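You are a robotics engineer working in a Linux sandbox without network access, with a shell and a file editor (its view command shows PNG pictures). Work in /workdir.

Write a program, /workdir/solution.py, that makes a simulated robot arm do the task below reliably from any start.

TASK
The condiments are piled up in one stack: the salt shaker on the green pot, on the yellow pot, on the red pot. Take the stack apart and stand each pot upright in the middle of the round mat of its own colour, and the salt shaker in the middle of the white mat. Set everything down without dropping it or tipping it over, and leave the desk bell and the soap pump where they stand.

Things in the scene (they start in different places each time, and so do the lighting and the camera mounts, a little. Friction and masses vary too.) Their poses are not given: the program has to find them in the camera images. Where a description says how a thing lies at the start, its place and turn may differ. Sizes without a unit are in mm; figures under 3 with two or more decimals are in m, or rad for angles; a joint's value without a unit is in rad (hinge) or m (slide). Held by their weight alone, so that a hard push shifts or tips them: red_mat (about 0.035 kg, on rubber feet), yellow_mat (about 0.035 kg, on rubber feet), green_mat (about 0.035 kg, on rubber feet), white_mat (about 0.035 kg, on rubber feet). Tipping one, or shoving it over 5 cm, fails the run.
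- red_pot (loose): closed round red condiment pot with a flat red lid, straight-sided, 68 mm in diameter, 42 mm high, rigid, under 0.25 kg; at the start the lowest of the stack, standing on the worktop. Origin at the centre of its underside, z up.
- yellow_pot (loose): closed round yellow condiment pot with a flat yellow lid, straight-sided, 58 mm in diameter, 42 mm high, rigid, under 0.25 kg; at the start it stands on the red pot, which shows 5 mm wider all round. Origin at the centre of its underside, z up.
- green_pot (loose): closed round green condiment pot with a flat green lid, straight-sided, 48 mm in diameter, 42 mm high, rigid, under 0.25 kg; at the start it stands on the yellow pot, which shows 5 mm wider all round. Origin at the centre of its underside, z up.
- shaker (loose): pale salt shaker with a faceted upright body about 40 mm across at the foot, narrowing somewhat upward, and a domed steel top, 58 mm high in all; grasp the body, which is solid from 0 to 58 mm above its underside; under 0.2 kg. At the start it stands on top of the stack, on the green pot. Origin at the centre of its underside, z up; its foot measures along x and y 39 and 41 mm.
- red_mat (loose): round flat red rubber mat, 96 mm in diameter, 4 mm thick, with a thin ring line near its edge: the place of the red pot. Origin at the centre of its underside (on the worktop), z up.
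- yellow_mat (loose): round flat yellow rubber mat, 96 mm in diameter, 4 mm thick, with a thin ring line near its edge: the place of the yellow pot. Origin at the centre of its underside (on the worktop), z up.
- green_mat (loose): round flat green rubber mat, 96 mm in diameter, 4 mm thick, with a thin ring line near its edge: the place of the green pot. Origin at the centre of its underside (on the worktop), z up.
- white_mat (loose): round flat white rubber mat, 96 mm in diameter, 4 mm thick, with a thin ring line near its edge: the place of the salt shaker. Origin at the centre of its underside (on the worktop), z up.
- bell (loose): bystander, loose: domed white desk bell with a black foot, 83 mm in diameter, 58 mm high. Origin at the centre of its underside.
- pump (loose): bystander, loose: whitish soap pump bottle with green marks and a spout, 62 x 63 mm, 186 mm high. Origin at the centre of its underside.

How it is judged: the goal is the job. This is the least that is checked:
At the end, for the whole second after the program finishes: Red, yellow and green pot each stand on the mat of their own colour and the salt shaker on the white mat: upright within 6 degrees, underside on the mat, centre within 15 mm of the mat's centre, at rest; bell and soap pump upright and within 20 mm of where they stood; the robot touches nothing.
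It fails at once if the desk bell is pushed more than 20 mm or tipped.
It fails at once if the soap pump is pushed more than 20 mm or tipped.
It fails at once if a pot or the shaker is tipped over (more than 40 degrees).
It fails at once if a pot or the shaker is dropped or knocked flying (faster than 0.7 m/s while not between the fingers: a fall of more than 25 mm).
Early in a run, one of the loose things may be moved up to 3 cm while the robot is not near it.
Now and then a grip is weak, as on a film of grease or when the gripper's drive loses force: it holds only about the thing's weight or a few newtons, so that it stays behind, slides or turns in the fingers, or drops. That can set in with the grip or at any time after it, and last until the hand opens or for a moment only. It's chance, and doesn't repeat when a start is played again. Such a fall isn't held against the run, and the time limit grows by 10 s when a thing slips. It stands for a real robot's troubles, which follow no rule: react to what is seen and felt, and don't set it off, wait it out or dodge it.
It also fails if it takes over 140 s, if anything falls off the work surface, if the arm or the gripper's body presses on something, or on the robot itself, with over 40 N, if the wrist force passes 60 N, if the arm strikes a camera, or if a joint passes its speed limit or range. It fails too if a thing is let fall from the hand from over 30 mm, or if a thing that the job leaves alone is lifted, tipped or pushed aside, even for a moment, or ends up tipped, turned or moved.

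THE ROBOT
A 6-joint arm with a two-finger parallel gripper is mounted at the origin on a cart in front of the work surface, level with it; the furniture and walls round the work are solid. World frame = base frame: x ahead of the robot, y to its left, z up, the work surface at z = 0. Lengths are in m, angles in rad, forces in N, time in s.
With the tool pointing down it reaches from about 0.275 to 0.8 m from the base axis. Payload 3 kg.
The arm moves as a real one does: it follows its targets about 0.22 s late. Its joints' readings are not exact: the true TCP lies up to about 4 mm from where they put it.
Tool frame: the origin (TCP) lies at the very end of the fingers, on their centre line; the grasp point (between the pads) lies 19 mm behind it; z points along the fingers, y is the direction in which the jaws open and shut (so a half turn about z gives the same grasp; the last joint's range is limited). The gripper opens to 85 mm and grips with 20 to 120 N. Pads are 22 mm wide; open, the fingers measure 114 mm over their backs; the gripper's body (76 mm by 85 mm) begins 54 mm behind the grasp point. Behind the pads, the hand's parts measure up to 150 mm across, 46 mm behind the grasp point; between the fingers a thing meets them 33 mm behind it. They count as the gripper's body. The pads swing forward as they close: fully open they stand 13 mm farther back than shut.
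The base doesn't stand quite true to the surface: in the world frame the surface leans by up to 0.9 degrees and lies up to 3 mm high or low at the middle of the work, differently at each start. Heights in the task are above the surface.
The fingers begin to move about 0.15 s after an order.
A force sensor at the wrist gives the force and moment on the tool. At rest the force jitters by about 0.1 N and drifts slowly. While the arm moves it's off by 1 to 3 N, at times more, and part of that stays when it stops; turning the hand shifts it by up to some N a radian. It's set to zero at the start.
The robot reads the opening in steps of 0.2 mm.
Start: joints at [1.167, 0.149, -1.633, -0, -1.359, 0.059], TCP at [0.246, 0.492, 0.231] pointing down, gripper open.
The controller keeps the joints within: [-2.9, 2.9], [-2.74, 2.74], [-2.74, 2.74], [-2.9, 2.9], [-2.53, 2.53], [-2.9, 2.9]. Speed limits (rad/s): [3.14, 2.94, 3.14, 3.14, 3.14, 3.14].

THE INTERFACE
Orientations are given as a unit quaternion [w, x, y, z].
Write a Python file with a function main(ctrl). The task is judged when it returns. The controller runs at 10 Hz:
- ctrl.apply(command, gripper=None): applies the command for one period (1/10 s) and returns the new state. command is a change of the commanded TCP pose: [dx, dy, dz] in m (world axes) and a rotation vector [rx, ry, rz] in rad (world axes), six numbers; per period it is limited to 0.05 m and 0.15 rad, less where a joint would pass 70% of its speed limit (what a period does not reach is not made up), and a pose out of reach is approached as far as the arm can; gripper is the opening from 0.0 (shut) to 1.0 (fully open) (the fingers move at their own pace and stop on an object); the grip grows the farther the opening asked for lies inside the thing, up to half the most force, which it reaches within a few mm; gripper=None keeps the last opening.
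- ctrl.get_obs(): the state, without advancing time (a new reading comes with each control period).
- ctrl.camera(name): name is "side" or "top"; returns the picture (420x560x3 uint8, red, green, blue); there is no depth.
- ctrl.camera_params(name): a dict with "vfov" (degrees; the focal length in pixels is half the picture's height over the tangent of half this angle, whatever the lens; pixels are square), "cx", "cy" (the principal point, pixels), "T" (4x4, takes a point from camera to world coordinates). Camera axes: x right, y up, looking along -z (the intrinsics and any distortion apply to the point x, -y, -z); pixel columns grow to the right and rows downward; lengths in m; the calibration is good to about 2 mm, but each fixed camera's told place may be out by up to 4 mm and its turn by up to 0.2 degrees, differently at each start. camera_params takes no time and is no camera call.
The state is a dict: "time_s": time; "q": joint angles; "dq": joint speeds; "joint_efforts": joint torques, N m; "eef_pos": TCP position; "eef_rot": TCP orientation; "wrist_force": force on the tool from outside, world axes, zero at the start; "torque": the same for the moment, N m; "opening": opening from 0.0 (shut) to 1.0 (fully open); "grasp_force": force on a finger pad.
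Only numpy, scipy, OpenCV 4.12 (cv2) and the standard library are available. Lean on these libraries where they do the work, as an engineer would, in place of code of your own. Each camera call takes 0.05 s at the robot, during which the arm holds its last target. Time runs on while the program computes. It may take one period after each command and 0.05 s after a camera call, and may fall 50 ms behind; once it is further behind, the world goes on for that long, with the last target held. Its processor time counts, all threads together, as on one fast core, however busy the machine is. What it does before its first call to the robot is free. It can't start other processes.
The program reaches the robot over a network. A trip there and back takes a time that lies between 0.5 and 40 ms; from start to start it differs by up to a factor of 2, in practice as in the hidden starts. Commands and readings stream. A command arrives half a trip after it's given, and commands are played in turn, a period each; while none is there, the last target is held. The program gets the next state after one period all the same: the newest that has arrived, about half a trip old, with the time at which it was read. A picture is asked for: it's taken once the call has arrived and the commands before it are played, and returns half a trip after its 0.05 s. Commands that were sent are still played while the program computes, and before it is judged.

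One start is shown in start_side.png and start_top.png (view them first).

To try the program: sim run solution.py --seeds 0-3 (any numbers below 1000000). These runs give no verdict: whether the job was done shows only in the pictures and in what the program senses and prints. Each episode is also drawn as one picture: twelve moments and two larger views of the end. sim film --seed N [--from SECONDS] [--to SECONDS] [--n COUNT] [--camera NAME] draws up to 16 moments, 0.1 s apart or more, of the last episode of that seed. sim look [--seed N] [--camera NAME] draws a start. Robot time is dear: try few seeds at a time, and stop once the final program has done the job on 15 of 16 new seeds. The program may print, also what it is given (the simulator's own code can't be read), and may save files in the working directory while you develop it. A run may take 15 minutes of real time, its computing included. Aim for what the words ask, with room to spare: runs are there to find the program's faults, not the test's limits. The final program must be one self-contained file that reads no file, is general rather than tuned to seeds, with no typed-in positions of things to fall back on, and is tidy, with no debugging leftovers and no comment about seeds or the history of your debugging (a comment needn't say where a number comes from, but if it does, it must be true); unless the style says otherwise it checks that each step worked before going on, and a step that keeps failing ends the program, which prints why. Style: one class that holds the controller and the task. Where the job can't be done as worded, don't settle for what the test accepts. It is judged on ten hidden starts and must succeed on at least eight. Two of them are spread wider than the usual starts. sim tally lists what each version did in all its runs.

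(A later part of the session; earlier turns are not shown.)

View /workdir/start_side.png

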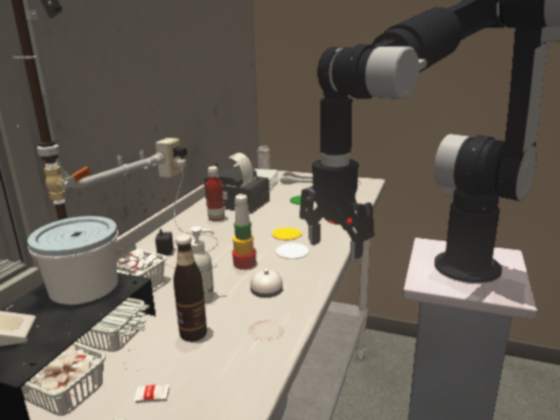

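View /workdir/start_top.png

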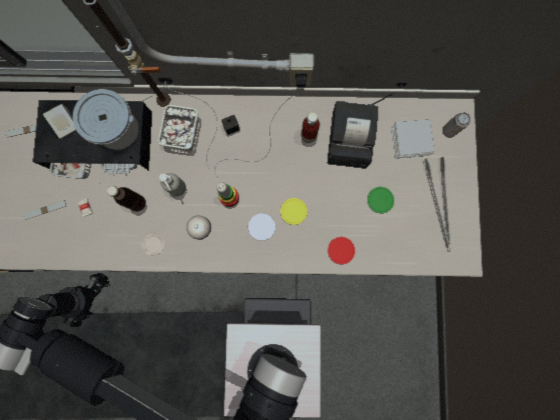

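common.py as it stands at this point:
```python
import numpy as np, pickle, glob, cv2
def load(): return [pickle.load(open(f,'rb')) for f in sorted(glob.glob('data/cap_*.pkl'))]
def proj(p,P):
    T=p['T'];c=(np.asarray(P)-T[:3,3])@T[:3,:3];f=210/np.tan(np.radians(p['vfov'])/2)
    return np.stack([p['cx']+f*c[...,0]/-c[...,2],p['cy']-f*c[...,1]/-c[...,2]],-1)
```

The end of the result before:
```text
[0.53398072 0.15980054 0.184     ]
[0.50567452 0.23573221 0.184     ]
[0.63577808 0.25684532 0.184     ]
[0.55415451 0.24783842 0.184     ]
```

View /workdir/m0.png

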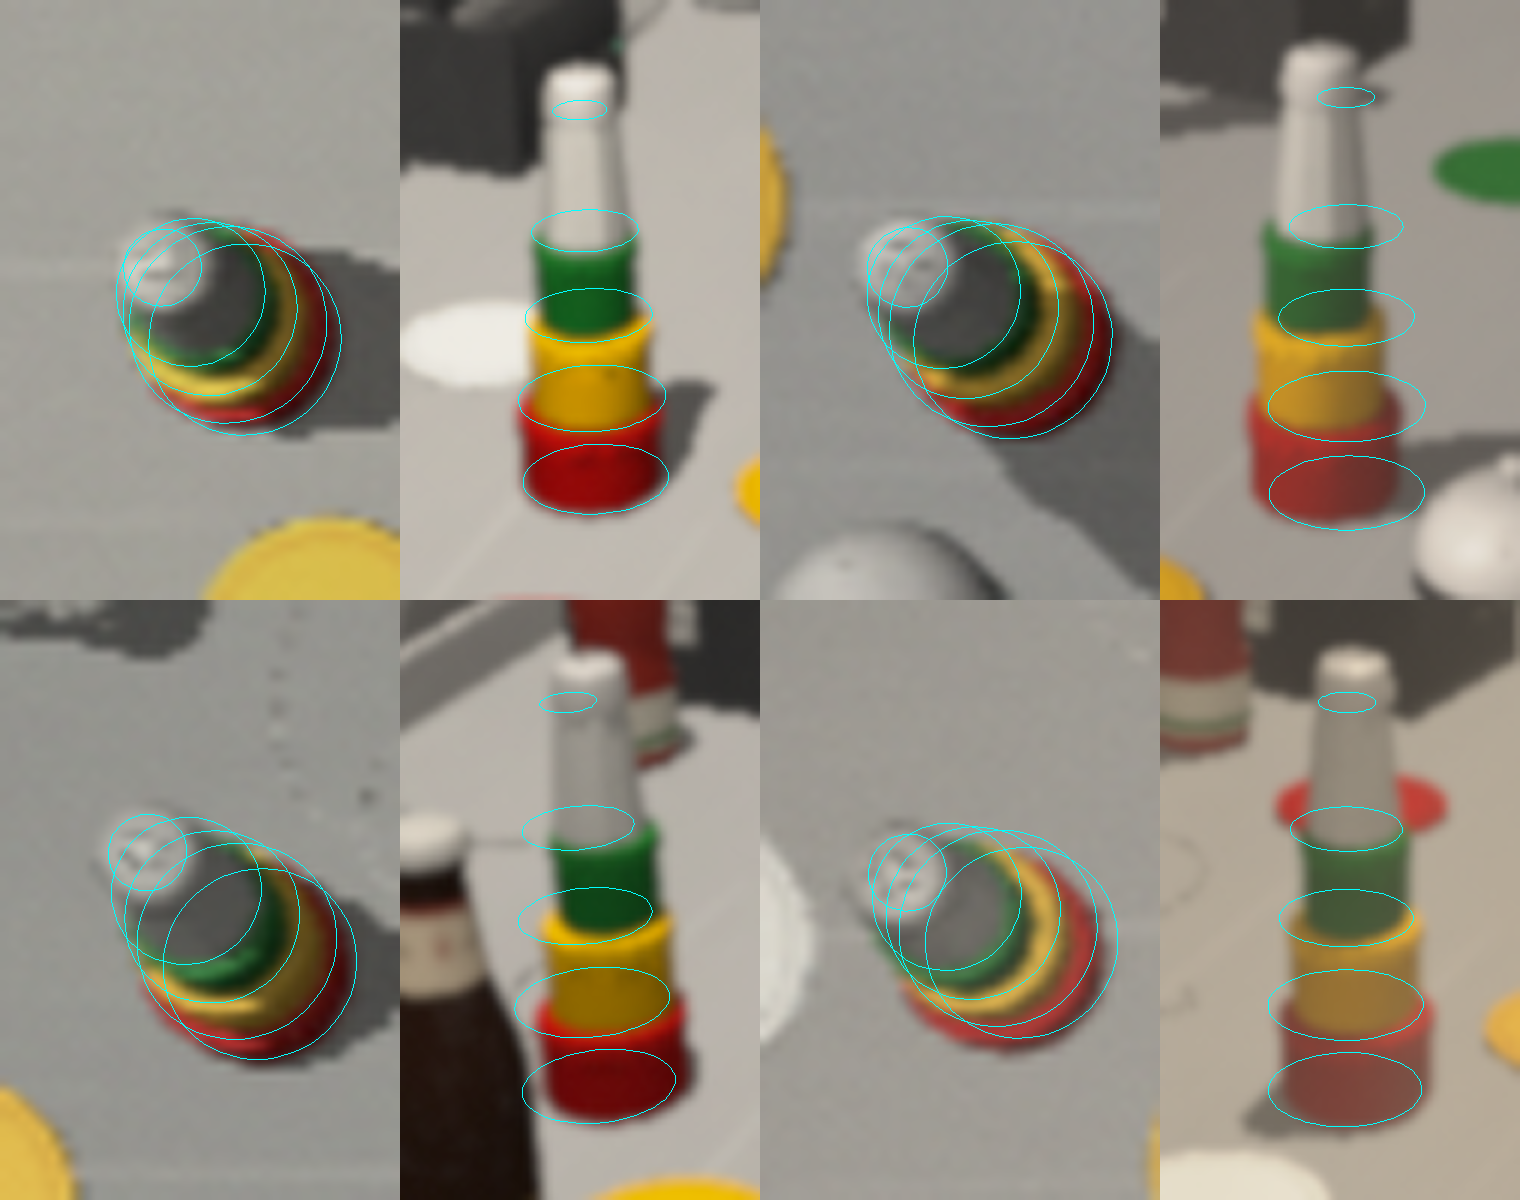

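```bash
cd /workdir; cat > t2.py <<'E'
from common import *
D=load()
out=[]
pts={0:[(232,297),(162,216)],1:[(1240,297),(1165,211)],2:[(289,648),(378,634)],3:[(1053,635),(1181,741)],4:[(590,1080),(229,1171)],5:[(1210,1147),(1134,1141)],6:[(228,1554),(581,1479)],7:[(1312,1480),(1044,1480)]}
for i,L in pts.items():
  for u,v in L:
    u=int(u%740/2+90);v=int(v%410/2+85)
    im=np.mean(D[i]['top'],0).astype(np.uint8)
    out.append(cv2.resize(im[v-22:v+22,u-22:u+22],None,fx=8,fy=8,interpolation=cv2.INTER_CUBIC))
cv2.imwrite('m0.png',np.vstack([np.hstack(out[i:i+4]) for i in range(0,16,4)])[...,::-1])
# rectified
d=D[11];X,Y=np.meshgrid(np.arange(.95,.25,-.001),np.arange(.7,-.7,-.001),indexing='ij')
uv=proj(d['top_p'],np.stack([X,Y,0*X],-1)).astype(np.float32)
r=cv2.remap(d['top'][0],uv[...,0],uv[...,1],cv2.INTER_CUBIC)
r[50::100]=255;r[:,::100]=255
cv2.imwrite('m1.png',r[...,::-1])
E
python3 t2.py
```

View /workdir/m0.png

View /workdir/m1.png

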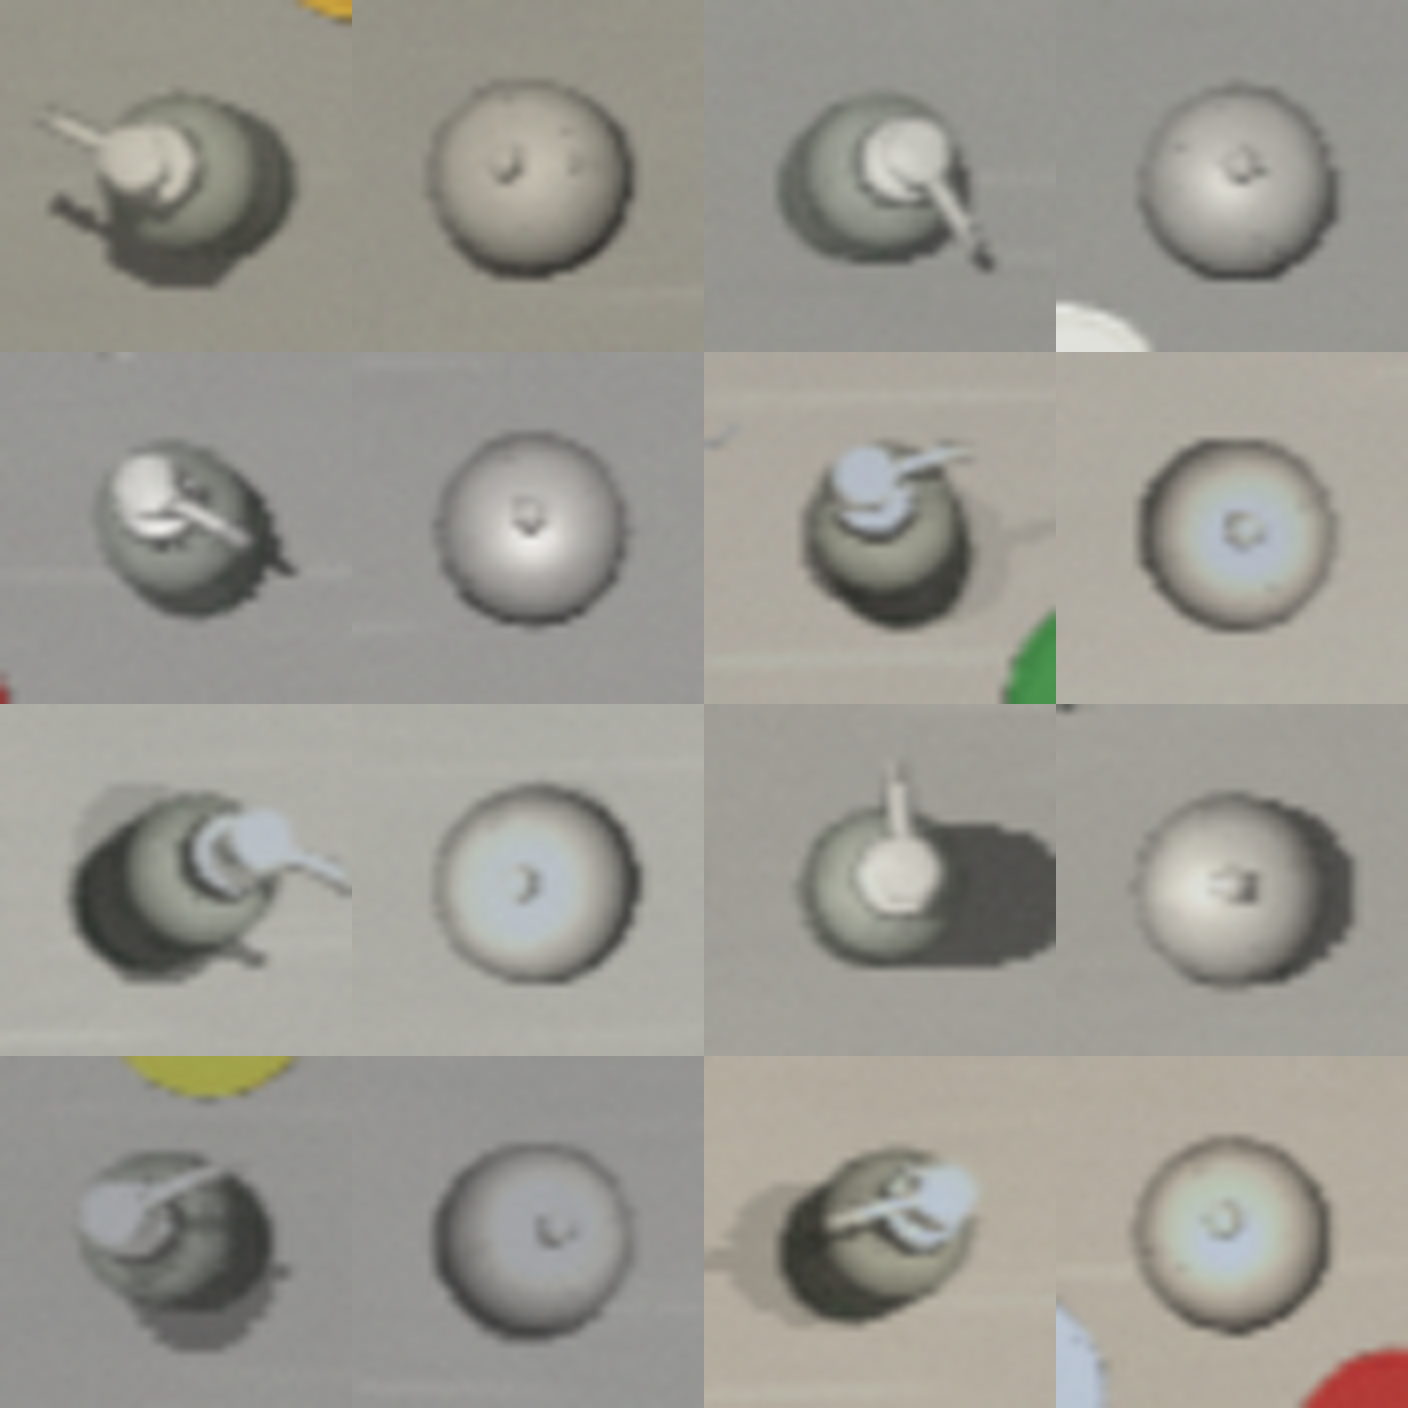

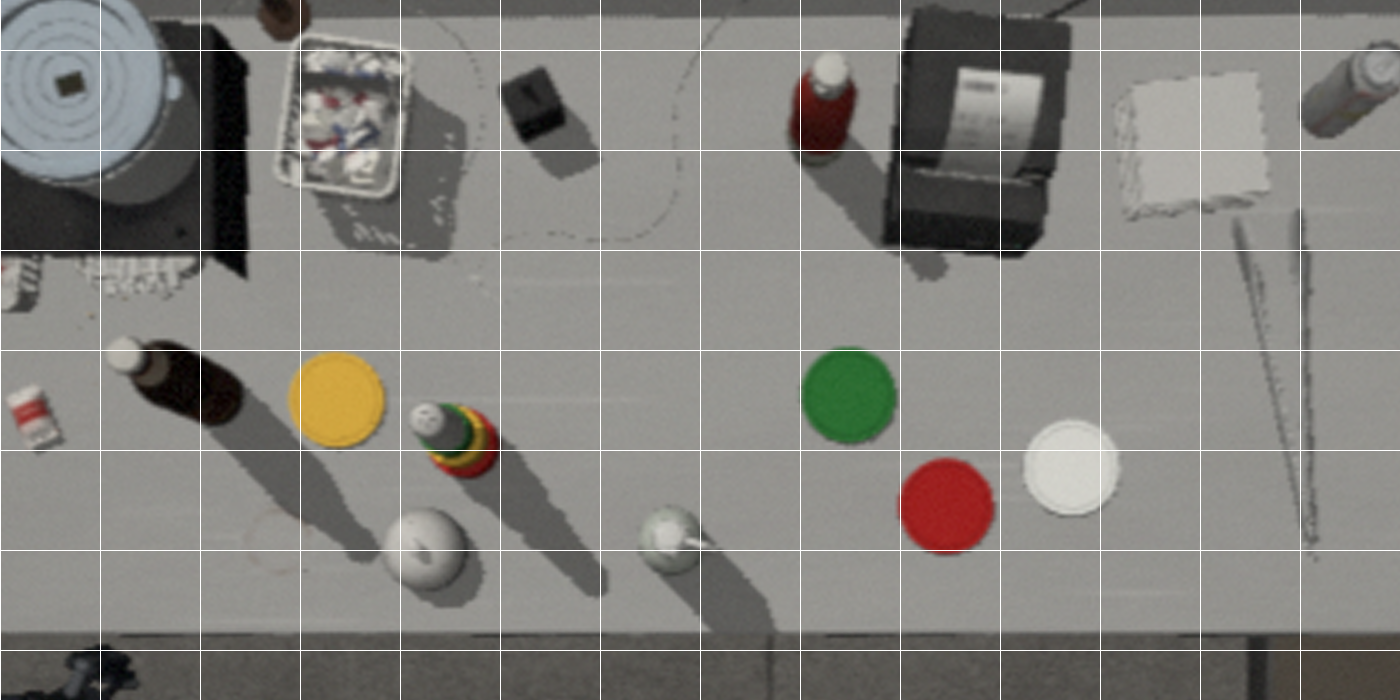

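```bash
cd /workdir; cat > per.py <<'E'
import cv2, numpy as np
from scipy.ndimage import gaussian_filter
def project(cam, points):
    T = cam["T"]
    local = (np.asarray(points) - T[:3, 3]) @ T[:3, :3]
    return to_pixels(cam, local)
def to_pixels(cam, local):
    focal = 210 / np.tan(np.radians(cam["vfov"]) / 2)
    scale = -focal / local[..., 2]
    return np.stack([cam["cx"] + scale * local[..., 0], cam["cy"] - scale * local[..., 1]], -1).astype(np.float32)
ANG=np.linspace(0,2*np.pi,32,endpoint=False)
def ring(r,z): return np.c_[r*np.cos(ANG),r*np.sin(ANG),np.full(len(ANG),z)]
def grid(x0,x1,y0,y1,step):
    return np.stack(np.meshgrid(np.arange(x0,x1+step/2,step),np.arange(y0,y1+step/2,step),indexing='ij'),-1)
def around(c,reach,step): return (np.asarray(c)+grid(-reach,reach,-reach,reach,step)).reshape(-1,2)
def probe(img,cam,places,r,z):
    T=cam['T'].astype(np.float32)
    a=((np.c_[places,np.zeros(len(places))]-T[:3,3])@T[:3,:3]).astype(np.float32)
    b=(ring(r,z)@T[:3,:3]).astype(np.float32)
    return cv2.remap(img,to_pixels(cam,a[:,None]+b),None,cv2.INTER_LINEAR,borderMode=cv2.BORDER_REPLICATE)
AREA=grid(.35,.76,-.54,.54,.005).reshape(-1,2)
def normalise(img,cam):
    img=img.astype(np.float32)
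    uv=project(cam,np.c_[AREA,0*AREA[:,0]])
    s=cv2.remap(img,uv[None],None,cv2.INTER_LINEAR)[0]
    return img/np.median(s,0)
def colours(N):
    h,s,v=cv2.split(cv2.cvtColor(N,cv2.COLOR_RGB2HSV))
    vivid=np.clip((s-.15)/.2,0,1)*np.clip((v-.12)/.1,0,1)
    out={}
    for n,hue,w in(('red',0,27),('yellow',52,27),('green',125,45)):
        out[n]=vivid*np.clip((w-np.abs((h-hue+180)%360-180))/10+.5,0,1)
    return out,s
E
cat > t3.py <<'E'
from common import *; from per import *
import time
D=load();out=[];out2=[]
def best(f,places,excl=()):
    ok=np.ones(len(places),bool)
    for c,r in excl: ok&=np.linalg.norm(places-c,axis=1)>r
    places=places[ok];s=f(places);i=s.argmax()
    second=s[np.linalg.norm(places-places[i],axis=1)>.04].max()
    p=around(places[i],.005,.001);s=f(p)
    return p[s.argmax()],s.max(),second
for k,d in enumerate(D):
    t=time.time()
    cam=d['top_p'];N=normalise(np.mean(d['top'],0),cam);C,S=colours(N);L=N.mean(2)
    P=lambda im,p,r,z:probe(im,cam,p,r,z)
    res={}
    for n in C:
        res[n]=best(lambda p:(P(C[n],p,.045,.004)-P(C[n],p,.051,.004)).mean(1),AREA)
    B=np.ascontiguousarray(N[...,2])
    def white(p):
        a=P(B,p,.0445,.004);o=P(B,p,.052,.004)
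        return (np.tanh((a-o)/.08)*(a>.9)*(P(S,p,.040,.004)<.3)).mean(1)
    res['white']=best(white,AREA)
    ex=[(v[0],.07) for v in res.values()]
    def stack(p):
        return np.prod([np.maximum(P(C[n],p,r-.002,z).mean(1),0) for n,r,z in(('red',.034,.04),('yellow',.029,.082),('green',.024,.124))],0)**(1/3)
    res['stack']=best(stack,AREA,ex);ex.append((res['stack'][0],.06))
    def bell(p):
        rim=P(L,p,.039,.018)
        return (np.tanh((P(L,p,.022,.04)-rim)/.15)+np.tanh((P(L,p,.047,.018)-rim)/.1)).mean(1)/2
    res['bell']=best(bell,AREA,ex);ex.append((res['bell'][0],.06))
    G=N[...,1]-(N[...,0]+N[...,2])/2;G=np.where(S<.25,G/np.maximum(L,.4),-.05).astype(np.float32)
    def pump(p):
        rim=P(L,p,.029,.11)
        a=np.tanh((P(L,p,.008,.18)-P(L,p,.027,.115))/.15).mean(1)
        b=np.tanh((P(L,p,.037,.11)-rim)/.1).mean(1)
        c=np.tanh((P(G,p,.025,.115)-P(G,p,.042,.115))/.03).mean(1)
        return (a+b+c)/3
    res['pump']=best(pump,AREA,ex)
    print(k,'%.2fs'%(time.time()-t),' '.join('%s %.2f/%.2f'%(n,v[1],v[2]) for n,v in res.items()))
    im=cv2.resize(d['top'][0],None,fx=2,fy=2,interpolation=cv2.INTER_CUBIC)
    for n,v in res.items():
        for r,z in {'stack':[(.034,0),(.015,.2)],'bell':[(.0415,.015)],'pump':[(.031,0),(.014,.186)]}.get(n,[(.048,.004)]):
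            cv2.polylines(im,[((project(cam,ring(r,z)+[*v[0],0])*2+.5)*16).astype(np.int32)],True,(255,0,255),1,cv2.LINE_AA,4)
    out.append(im[290:560,260:860])
cv2.imwrite('m0.png',np.vstack([np.hstack((out+out)[i:i+3]) for i in range(0,18,3)])[...,::-1])
E
python3 t3.py
```

View /workdir/m0.png

```text
0 0.35s red 0.97/0.22 yellow 0.94/0.18 green 0.92/0.12 white 1.00/0.32 stack 0.57/0.11 bell 0.93/0.68 pump 0.58/0.46
1 0.35s red 0.96/0.23 yellow 0.84/0.21 green 0.95/0.15 white 1.00/0.36 stack 0.58/0.17 bell 0.94/0.58 pump 0.67/0.46
2 0.33s red 0.94/0.21 yellow 0.92/0.18 green 0.91/0.12 white 1.00/0.33 stack 0.71/0.09 bell 0.97/0.44 pump 0.67/0.43
3 0.36s red 0.95/0.22 yellow 0.96/0.19 green 0.91/0.15 white 0.98/0.36 stack 0.57/0.17 bell 0.99/0.45 pump 0.68/0.51
4 0.35s red 0.96/0.20 yellow 0.95/0.18 green 0.94/0.14 white 0.94/0.43 stack 0.59/0.13 bell 0.97/0.45 pump 0.61/0.46
5 0.35s red 0.87/0.22 yellow 0.92/0.19 green 0.92/0.14 white 1.00/0.38 stack 0.59/0.14 bell 0.87/0.40 pump 0.80/0.44
6 0.36s red 0.94/0.21 yellow 0.94/0.18 green 0.86/0.10 white 0.93/0.34 stack 0.54/0.09 bell 0.96/0.44 pump 0.62/0.48
7 0.38s red 0.95/0.23 yellow 0.95/0.20 green 0.94/0.15 white 1.00/0.40 stack 0.58/0.16 bell 0.99/0.39 pump 0.72/0.54
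8 0.33s red 0.95/0.21 yellow 0.94/0.18 green 0.92/0.13 white 0.99/0.34 stack 0.63/0.11 bell 0.95/0.42 pump 0.63/0.49
9 0.32s red 0.97/0.21 yellow 0.89/0.19 green 0.93/0.13 white 0.99/0.33 stack 0.55/0.13 bell 0.99/0.39 pump 0.68/0.48
10 0.31s red 0.93/0.22 yellow 0.93/0.18 green 0.87/0.12 white 1.00/0.40 stack 0.54/0.15 bell 0.96/0.35 pump 0.60/0.47
11 0.33s red 0.92/0.23 yellow 0.89/0.20 green 0.88/0.13 white 1.00/0.44 stack 0.57/0.15 bell 0.70/0.36 pump 0.73/0.45
12 0.34s red 0.96/0.20 yellow 0.95/0.21 green 0.89/0.16 white 0.99/0.36 stack 0.59/0.19 bell 0.97/0.37 pump 0.63/0.47
13 0.34s red 0.94/0.21 yellow 0.89/0.18 green 0.91/0.13 white 1.00/0.38 stack 0.59/0.11 bell 0.95/0.39 pump 0.69/0.49
14 0.31s red 0.93/0.23 yellow 0.93/0.18 green 0.91/0.12 white 1.00/0.33 stack 0.58/0.11 bell 0.92/0.51 pump 0.77/0.43
15 0.32s red 0.94/0.19 yellow 0.95/0.19 green 0.86/0.13 white 0.83/0.34 stack 0.58/0.10 bell 0.98/0.40 pump 0.63/0.55
```

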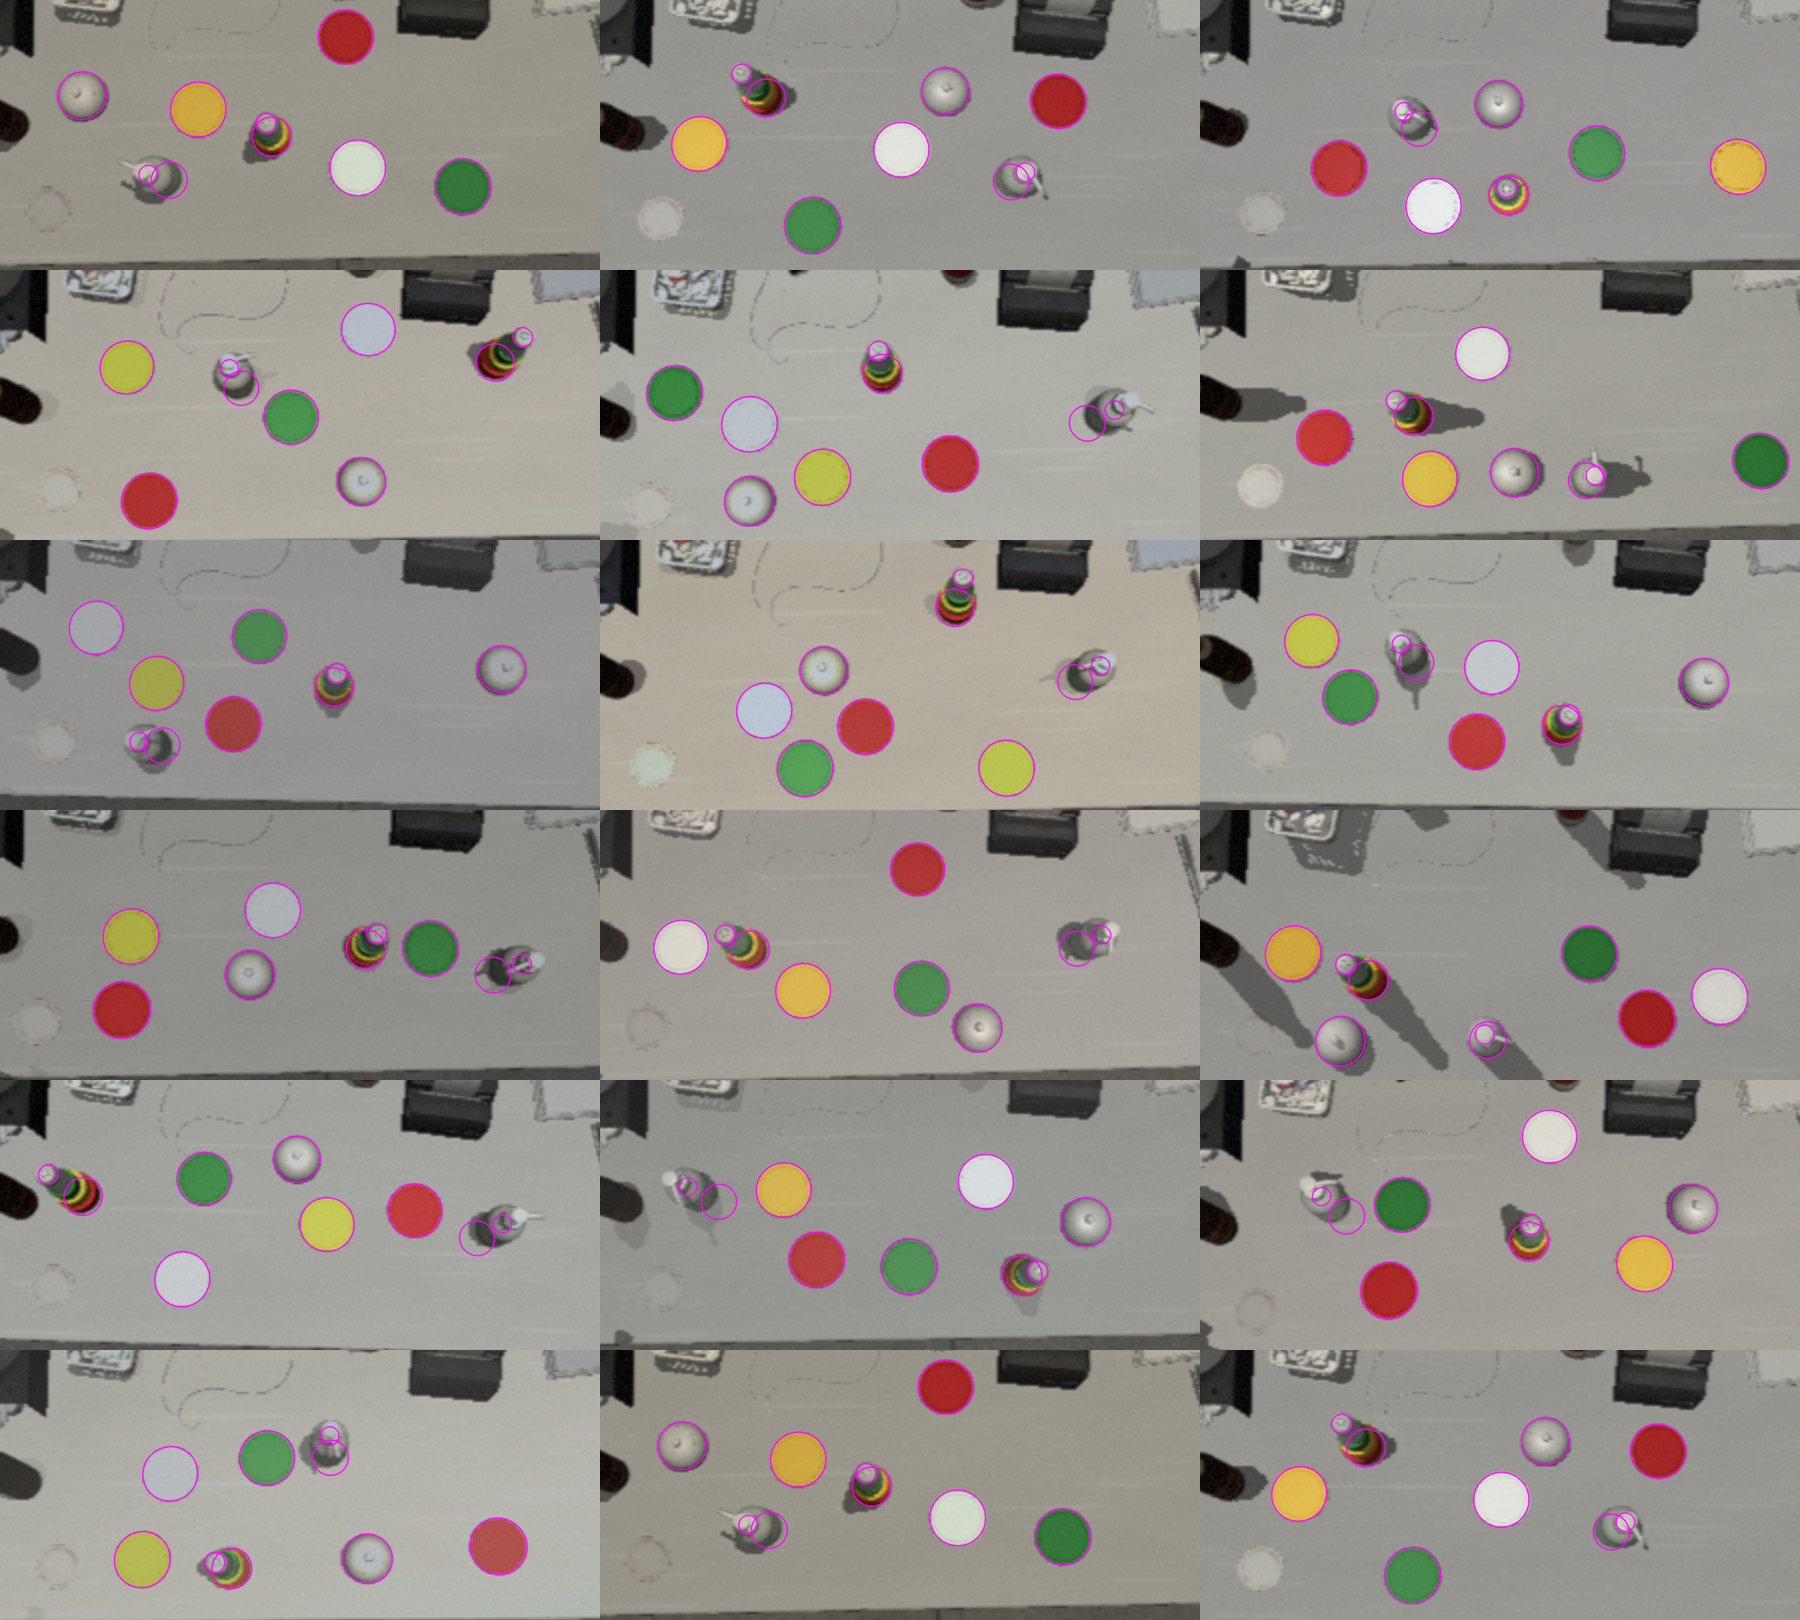

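```bash
cd /workdir; cat per.py > exp.py; cat >> exp.py <<'E'
import pickle,time
from scipy.spatial.transform import Rotation as R
def best(f,places,excl=()):
    ok=np.ones(len(places),bool)
    for c,r in excl: ok&=np.linalg.norm(places-c,axis=1)>r
    places=places[ok];s=f(places);i=s.argmax()
    p=around(places[i],.005,.001);s=f(p)
    return p[s.argmax()]
def main(ctrl):
    log=[];pics=[];tag=['']
    o=ctrl.get_obs();q=o['eef_rot'];M=R.from_quat(q,scalar_first=True).as_matrix()
    cmd=np.r_[o['eef_pos'],np.arctan2(M[1,0],M[0,0])];home=cmd.copy();home[2]=.3
    def step(p,g=None):
        nonlocal cmd
        d=p-cmd;cmd=np.array(p);o=ctrl.apply([*d[:3],0,0,d[3]],g);log.append((tag[0],cmd.copy(),g,o));return o
    def wait(n,g=None):
        for _ in range(n):o=step(cmd,g)
        return o
    def move(p,v=.3):
        p=np.array(p);a=cmd.copy();n=int(max(np.linalg.norm((p-a)[:3])/v,abs(p[3]-a[3])/.8)*15)+3
        for i in range(1,n+1): step(a+(p-a)*(1-np.cos(np.pi*i/n))/2)
    def pic(t):
        pics.append((t,ctrl.camera('top'),ctrl.camera('side'),ctrl.get_obs()))
    pic('start');cam=ctrl.camera_params('top')
    N=normalise(pics[0][1],cam);C,S=colours(N);P=lambda im,p,r,z:probe(im,cam,p,r,z);res={}
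    for n in C: res[n]=best(lambda p:(P(C[n],p,.045,.004)-P(C[n],p,.051,.004)).mean(1),AREA)
    B=np.ascontiguousarray(N[...,2])
    def white(p):
        a=P(B,p,.0445,.004);o=P(B,p,.052,.004)
        return (np.tanh((a-o)/.08)*(a>.9)*(P(S,p,.040,.004)<.3)).mean(1)
    res['white']=best(white,AREA)
    st=best(lambda p:np.prod([np.maximum(P(C[n],p,r-.002,z).mean(1),0) for n,r,z in(('red',.034,.04),('yellow',.029,.082),('green',.024,.124))],0),AREA,[(v,.07) for v in res.values()])
    print(res,st)
    try:
      for n,d,z0,gz,yaw in(('white',.034,.126,.035,0),('green',.048,.084,.016,1.57),('yellow',.058,.042,.016,0),('red',.068,0,.016,1.57)):
        tag[0]=n+' go';move(home);move([*st,.3,yaw]);wait(3);pic(n+' hover')
        tag[0]=n+' down';move([*st,z0+gz,yaw],.1);wait(6)
        tag[0]=n+' close'
        for w in np.arange(.085,d-.012,-.002): step(cmd,w/.085)
        wait(5);pic(n+' gripped')
        tag[0]=n+' lift';move([*st,z0+gz+.02,yaw],.05);wait(6);pic(n+' lifted')
        tag[0]=n+' carry';move([*st,.28,yaw],.2);y2=1.57 if n=='yellow' else yaw
        move([*res[n],.28,y2],.2);move([*res[n],gz+.025,y2],.15);o=wait(6);f0=o['wrist_force'][2]
        tag[0]=n+' set'
        while cmd[2]>gz-.012 and step(cmd-[0,0,.001,0])['wrist_force'][2]-f0<3:pass
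        wait(6);pic(n+' set');tag[0]=n+' open';wait(8,1.)
        tag[0]=n+' up';move([*res[n],.3,y2],.2);move(home);wait(3);pic(n+' home')
    finally:
      pickle.dump(dict(log=log,pics=pics,top_p=cam,side_p=ctrl.camera_params('side'),res=res,st=st),open('data/exp_%d.pkl'%time.time(),'wb'))
E
sim run exp.py --seeds 0; ls data pics
```

```text
seed 0: ran (119.03 s, 0.29 s of it while the program computed)
  peaks (forces smoothed over 0.04 s; joint_speed as a share of its limit): {'wrist_N': 58.28, 'joint_speed': 0.27}
  printed:
    {'red': array([ 0.625, -0.258]), 'yellow': array([0.548, 0.366]), 'green': array([0.408, 0.166]), 'white': array([0.539, 0.015])} [0.63  0.253]
seed 0 drawn, picture: /workdir/pics/film_17_0.png
1 run
data:
cap_1799221880567.pkl
cap_1799221880646.pkl
cap_1799221898102.pkl
cap_1799221900023.pkl
cap_1799221900097.pkl
cap_1799221900215.pkl
cap_1799221905627.pkl
cap_1799221907671.pkl
cap_1799221907766.pkl
cap_1799221908706.pkl
cap_1799221912133.pkl
cap_1799221913959.pkl
cap_1799221914682.pkl
cap_1799221916515.pkl
cap_1799221917564.pkl
cap_1799221920510.pkl
exp_1799222309.pkl

pics:
film_17_0.png
look_1.png
look_2.png
look_3.png
look_4.png
```

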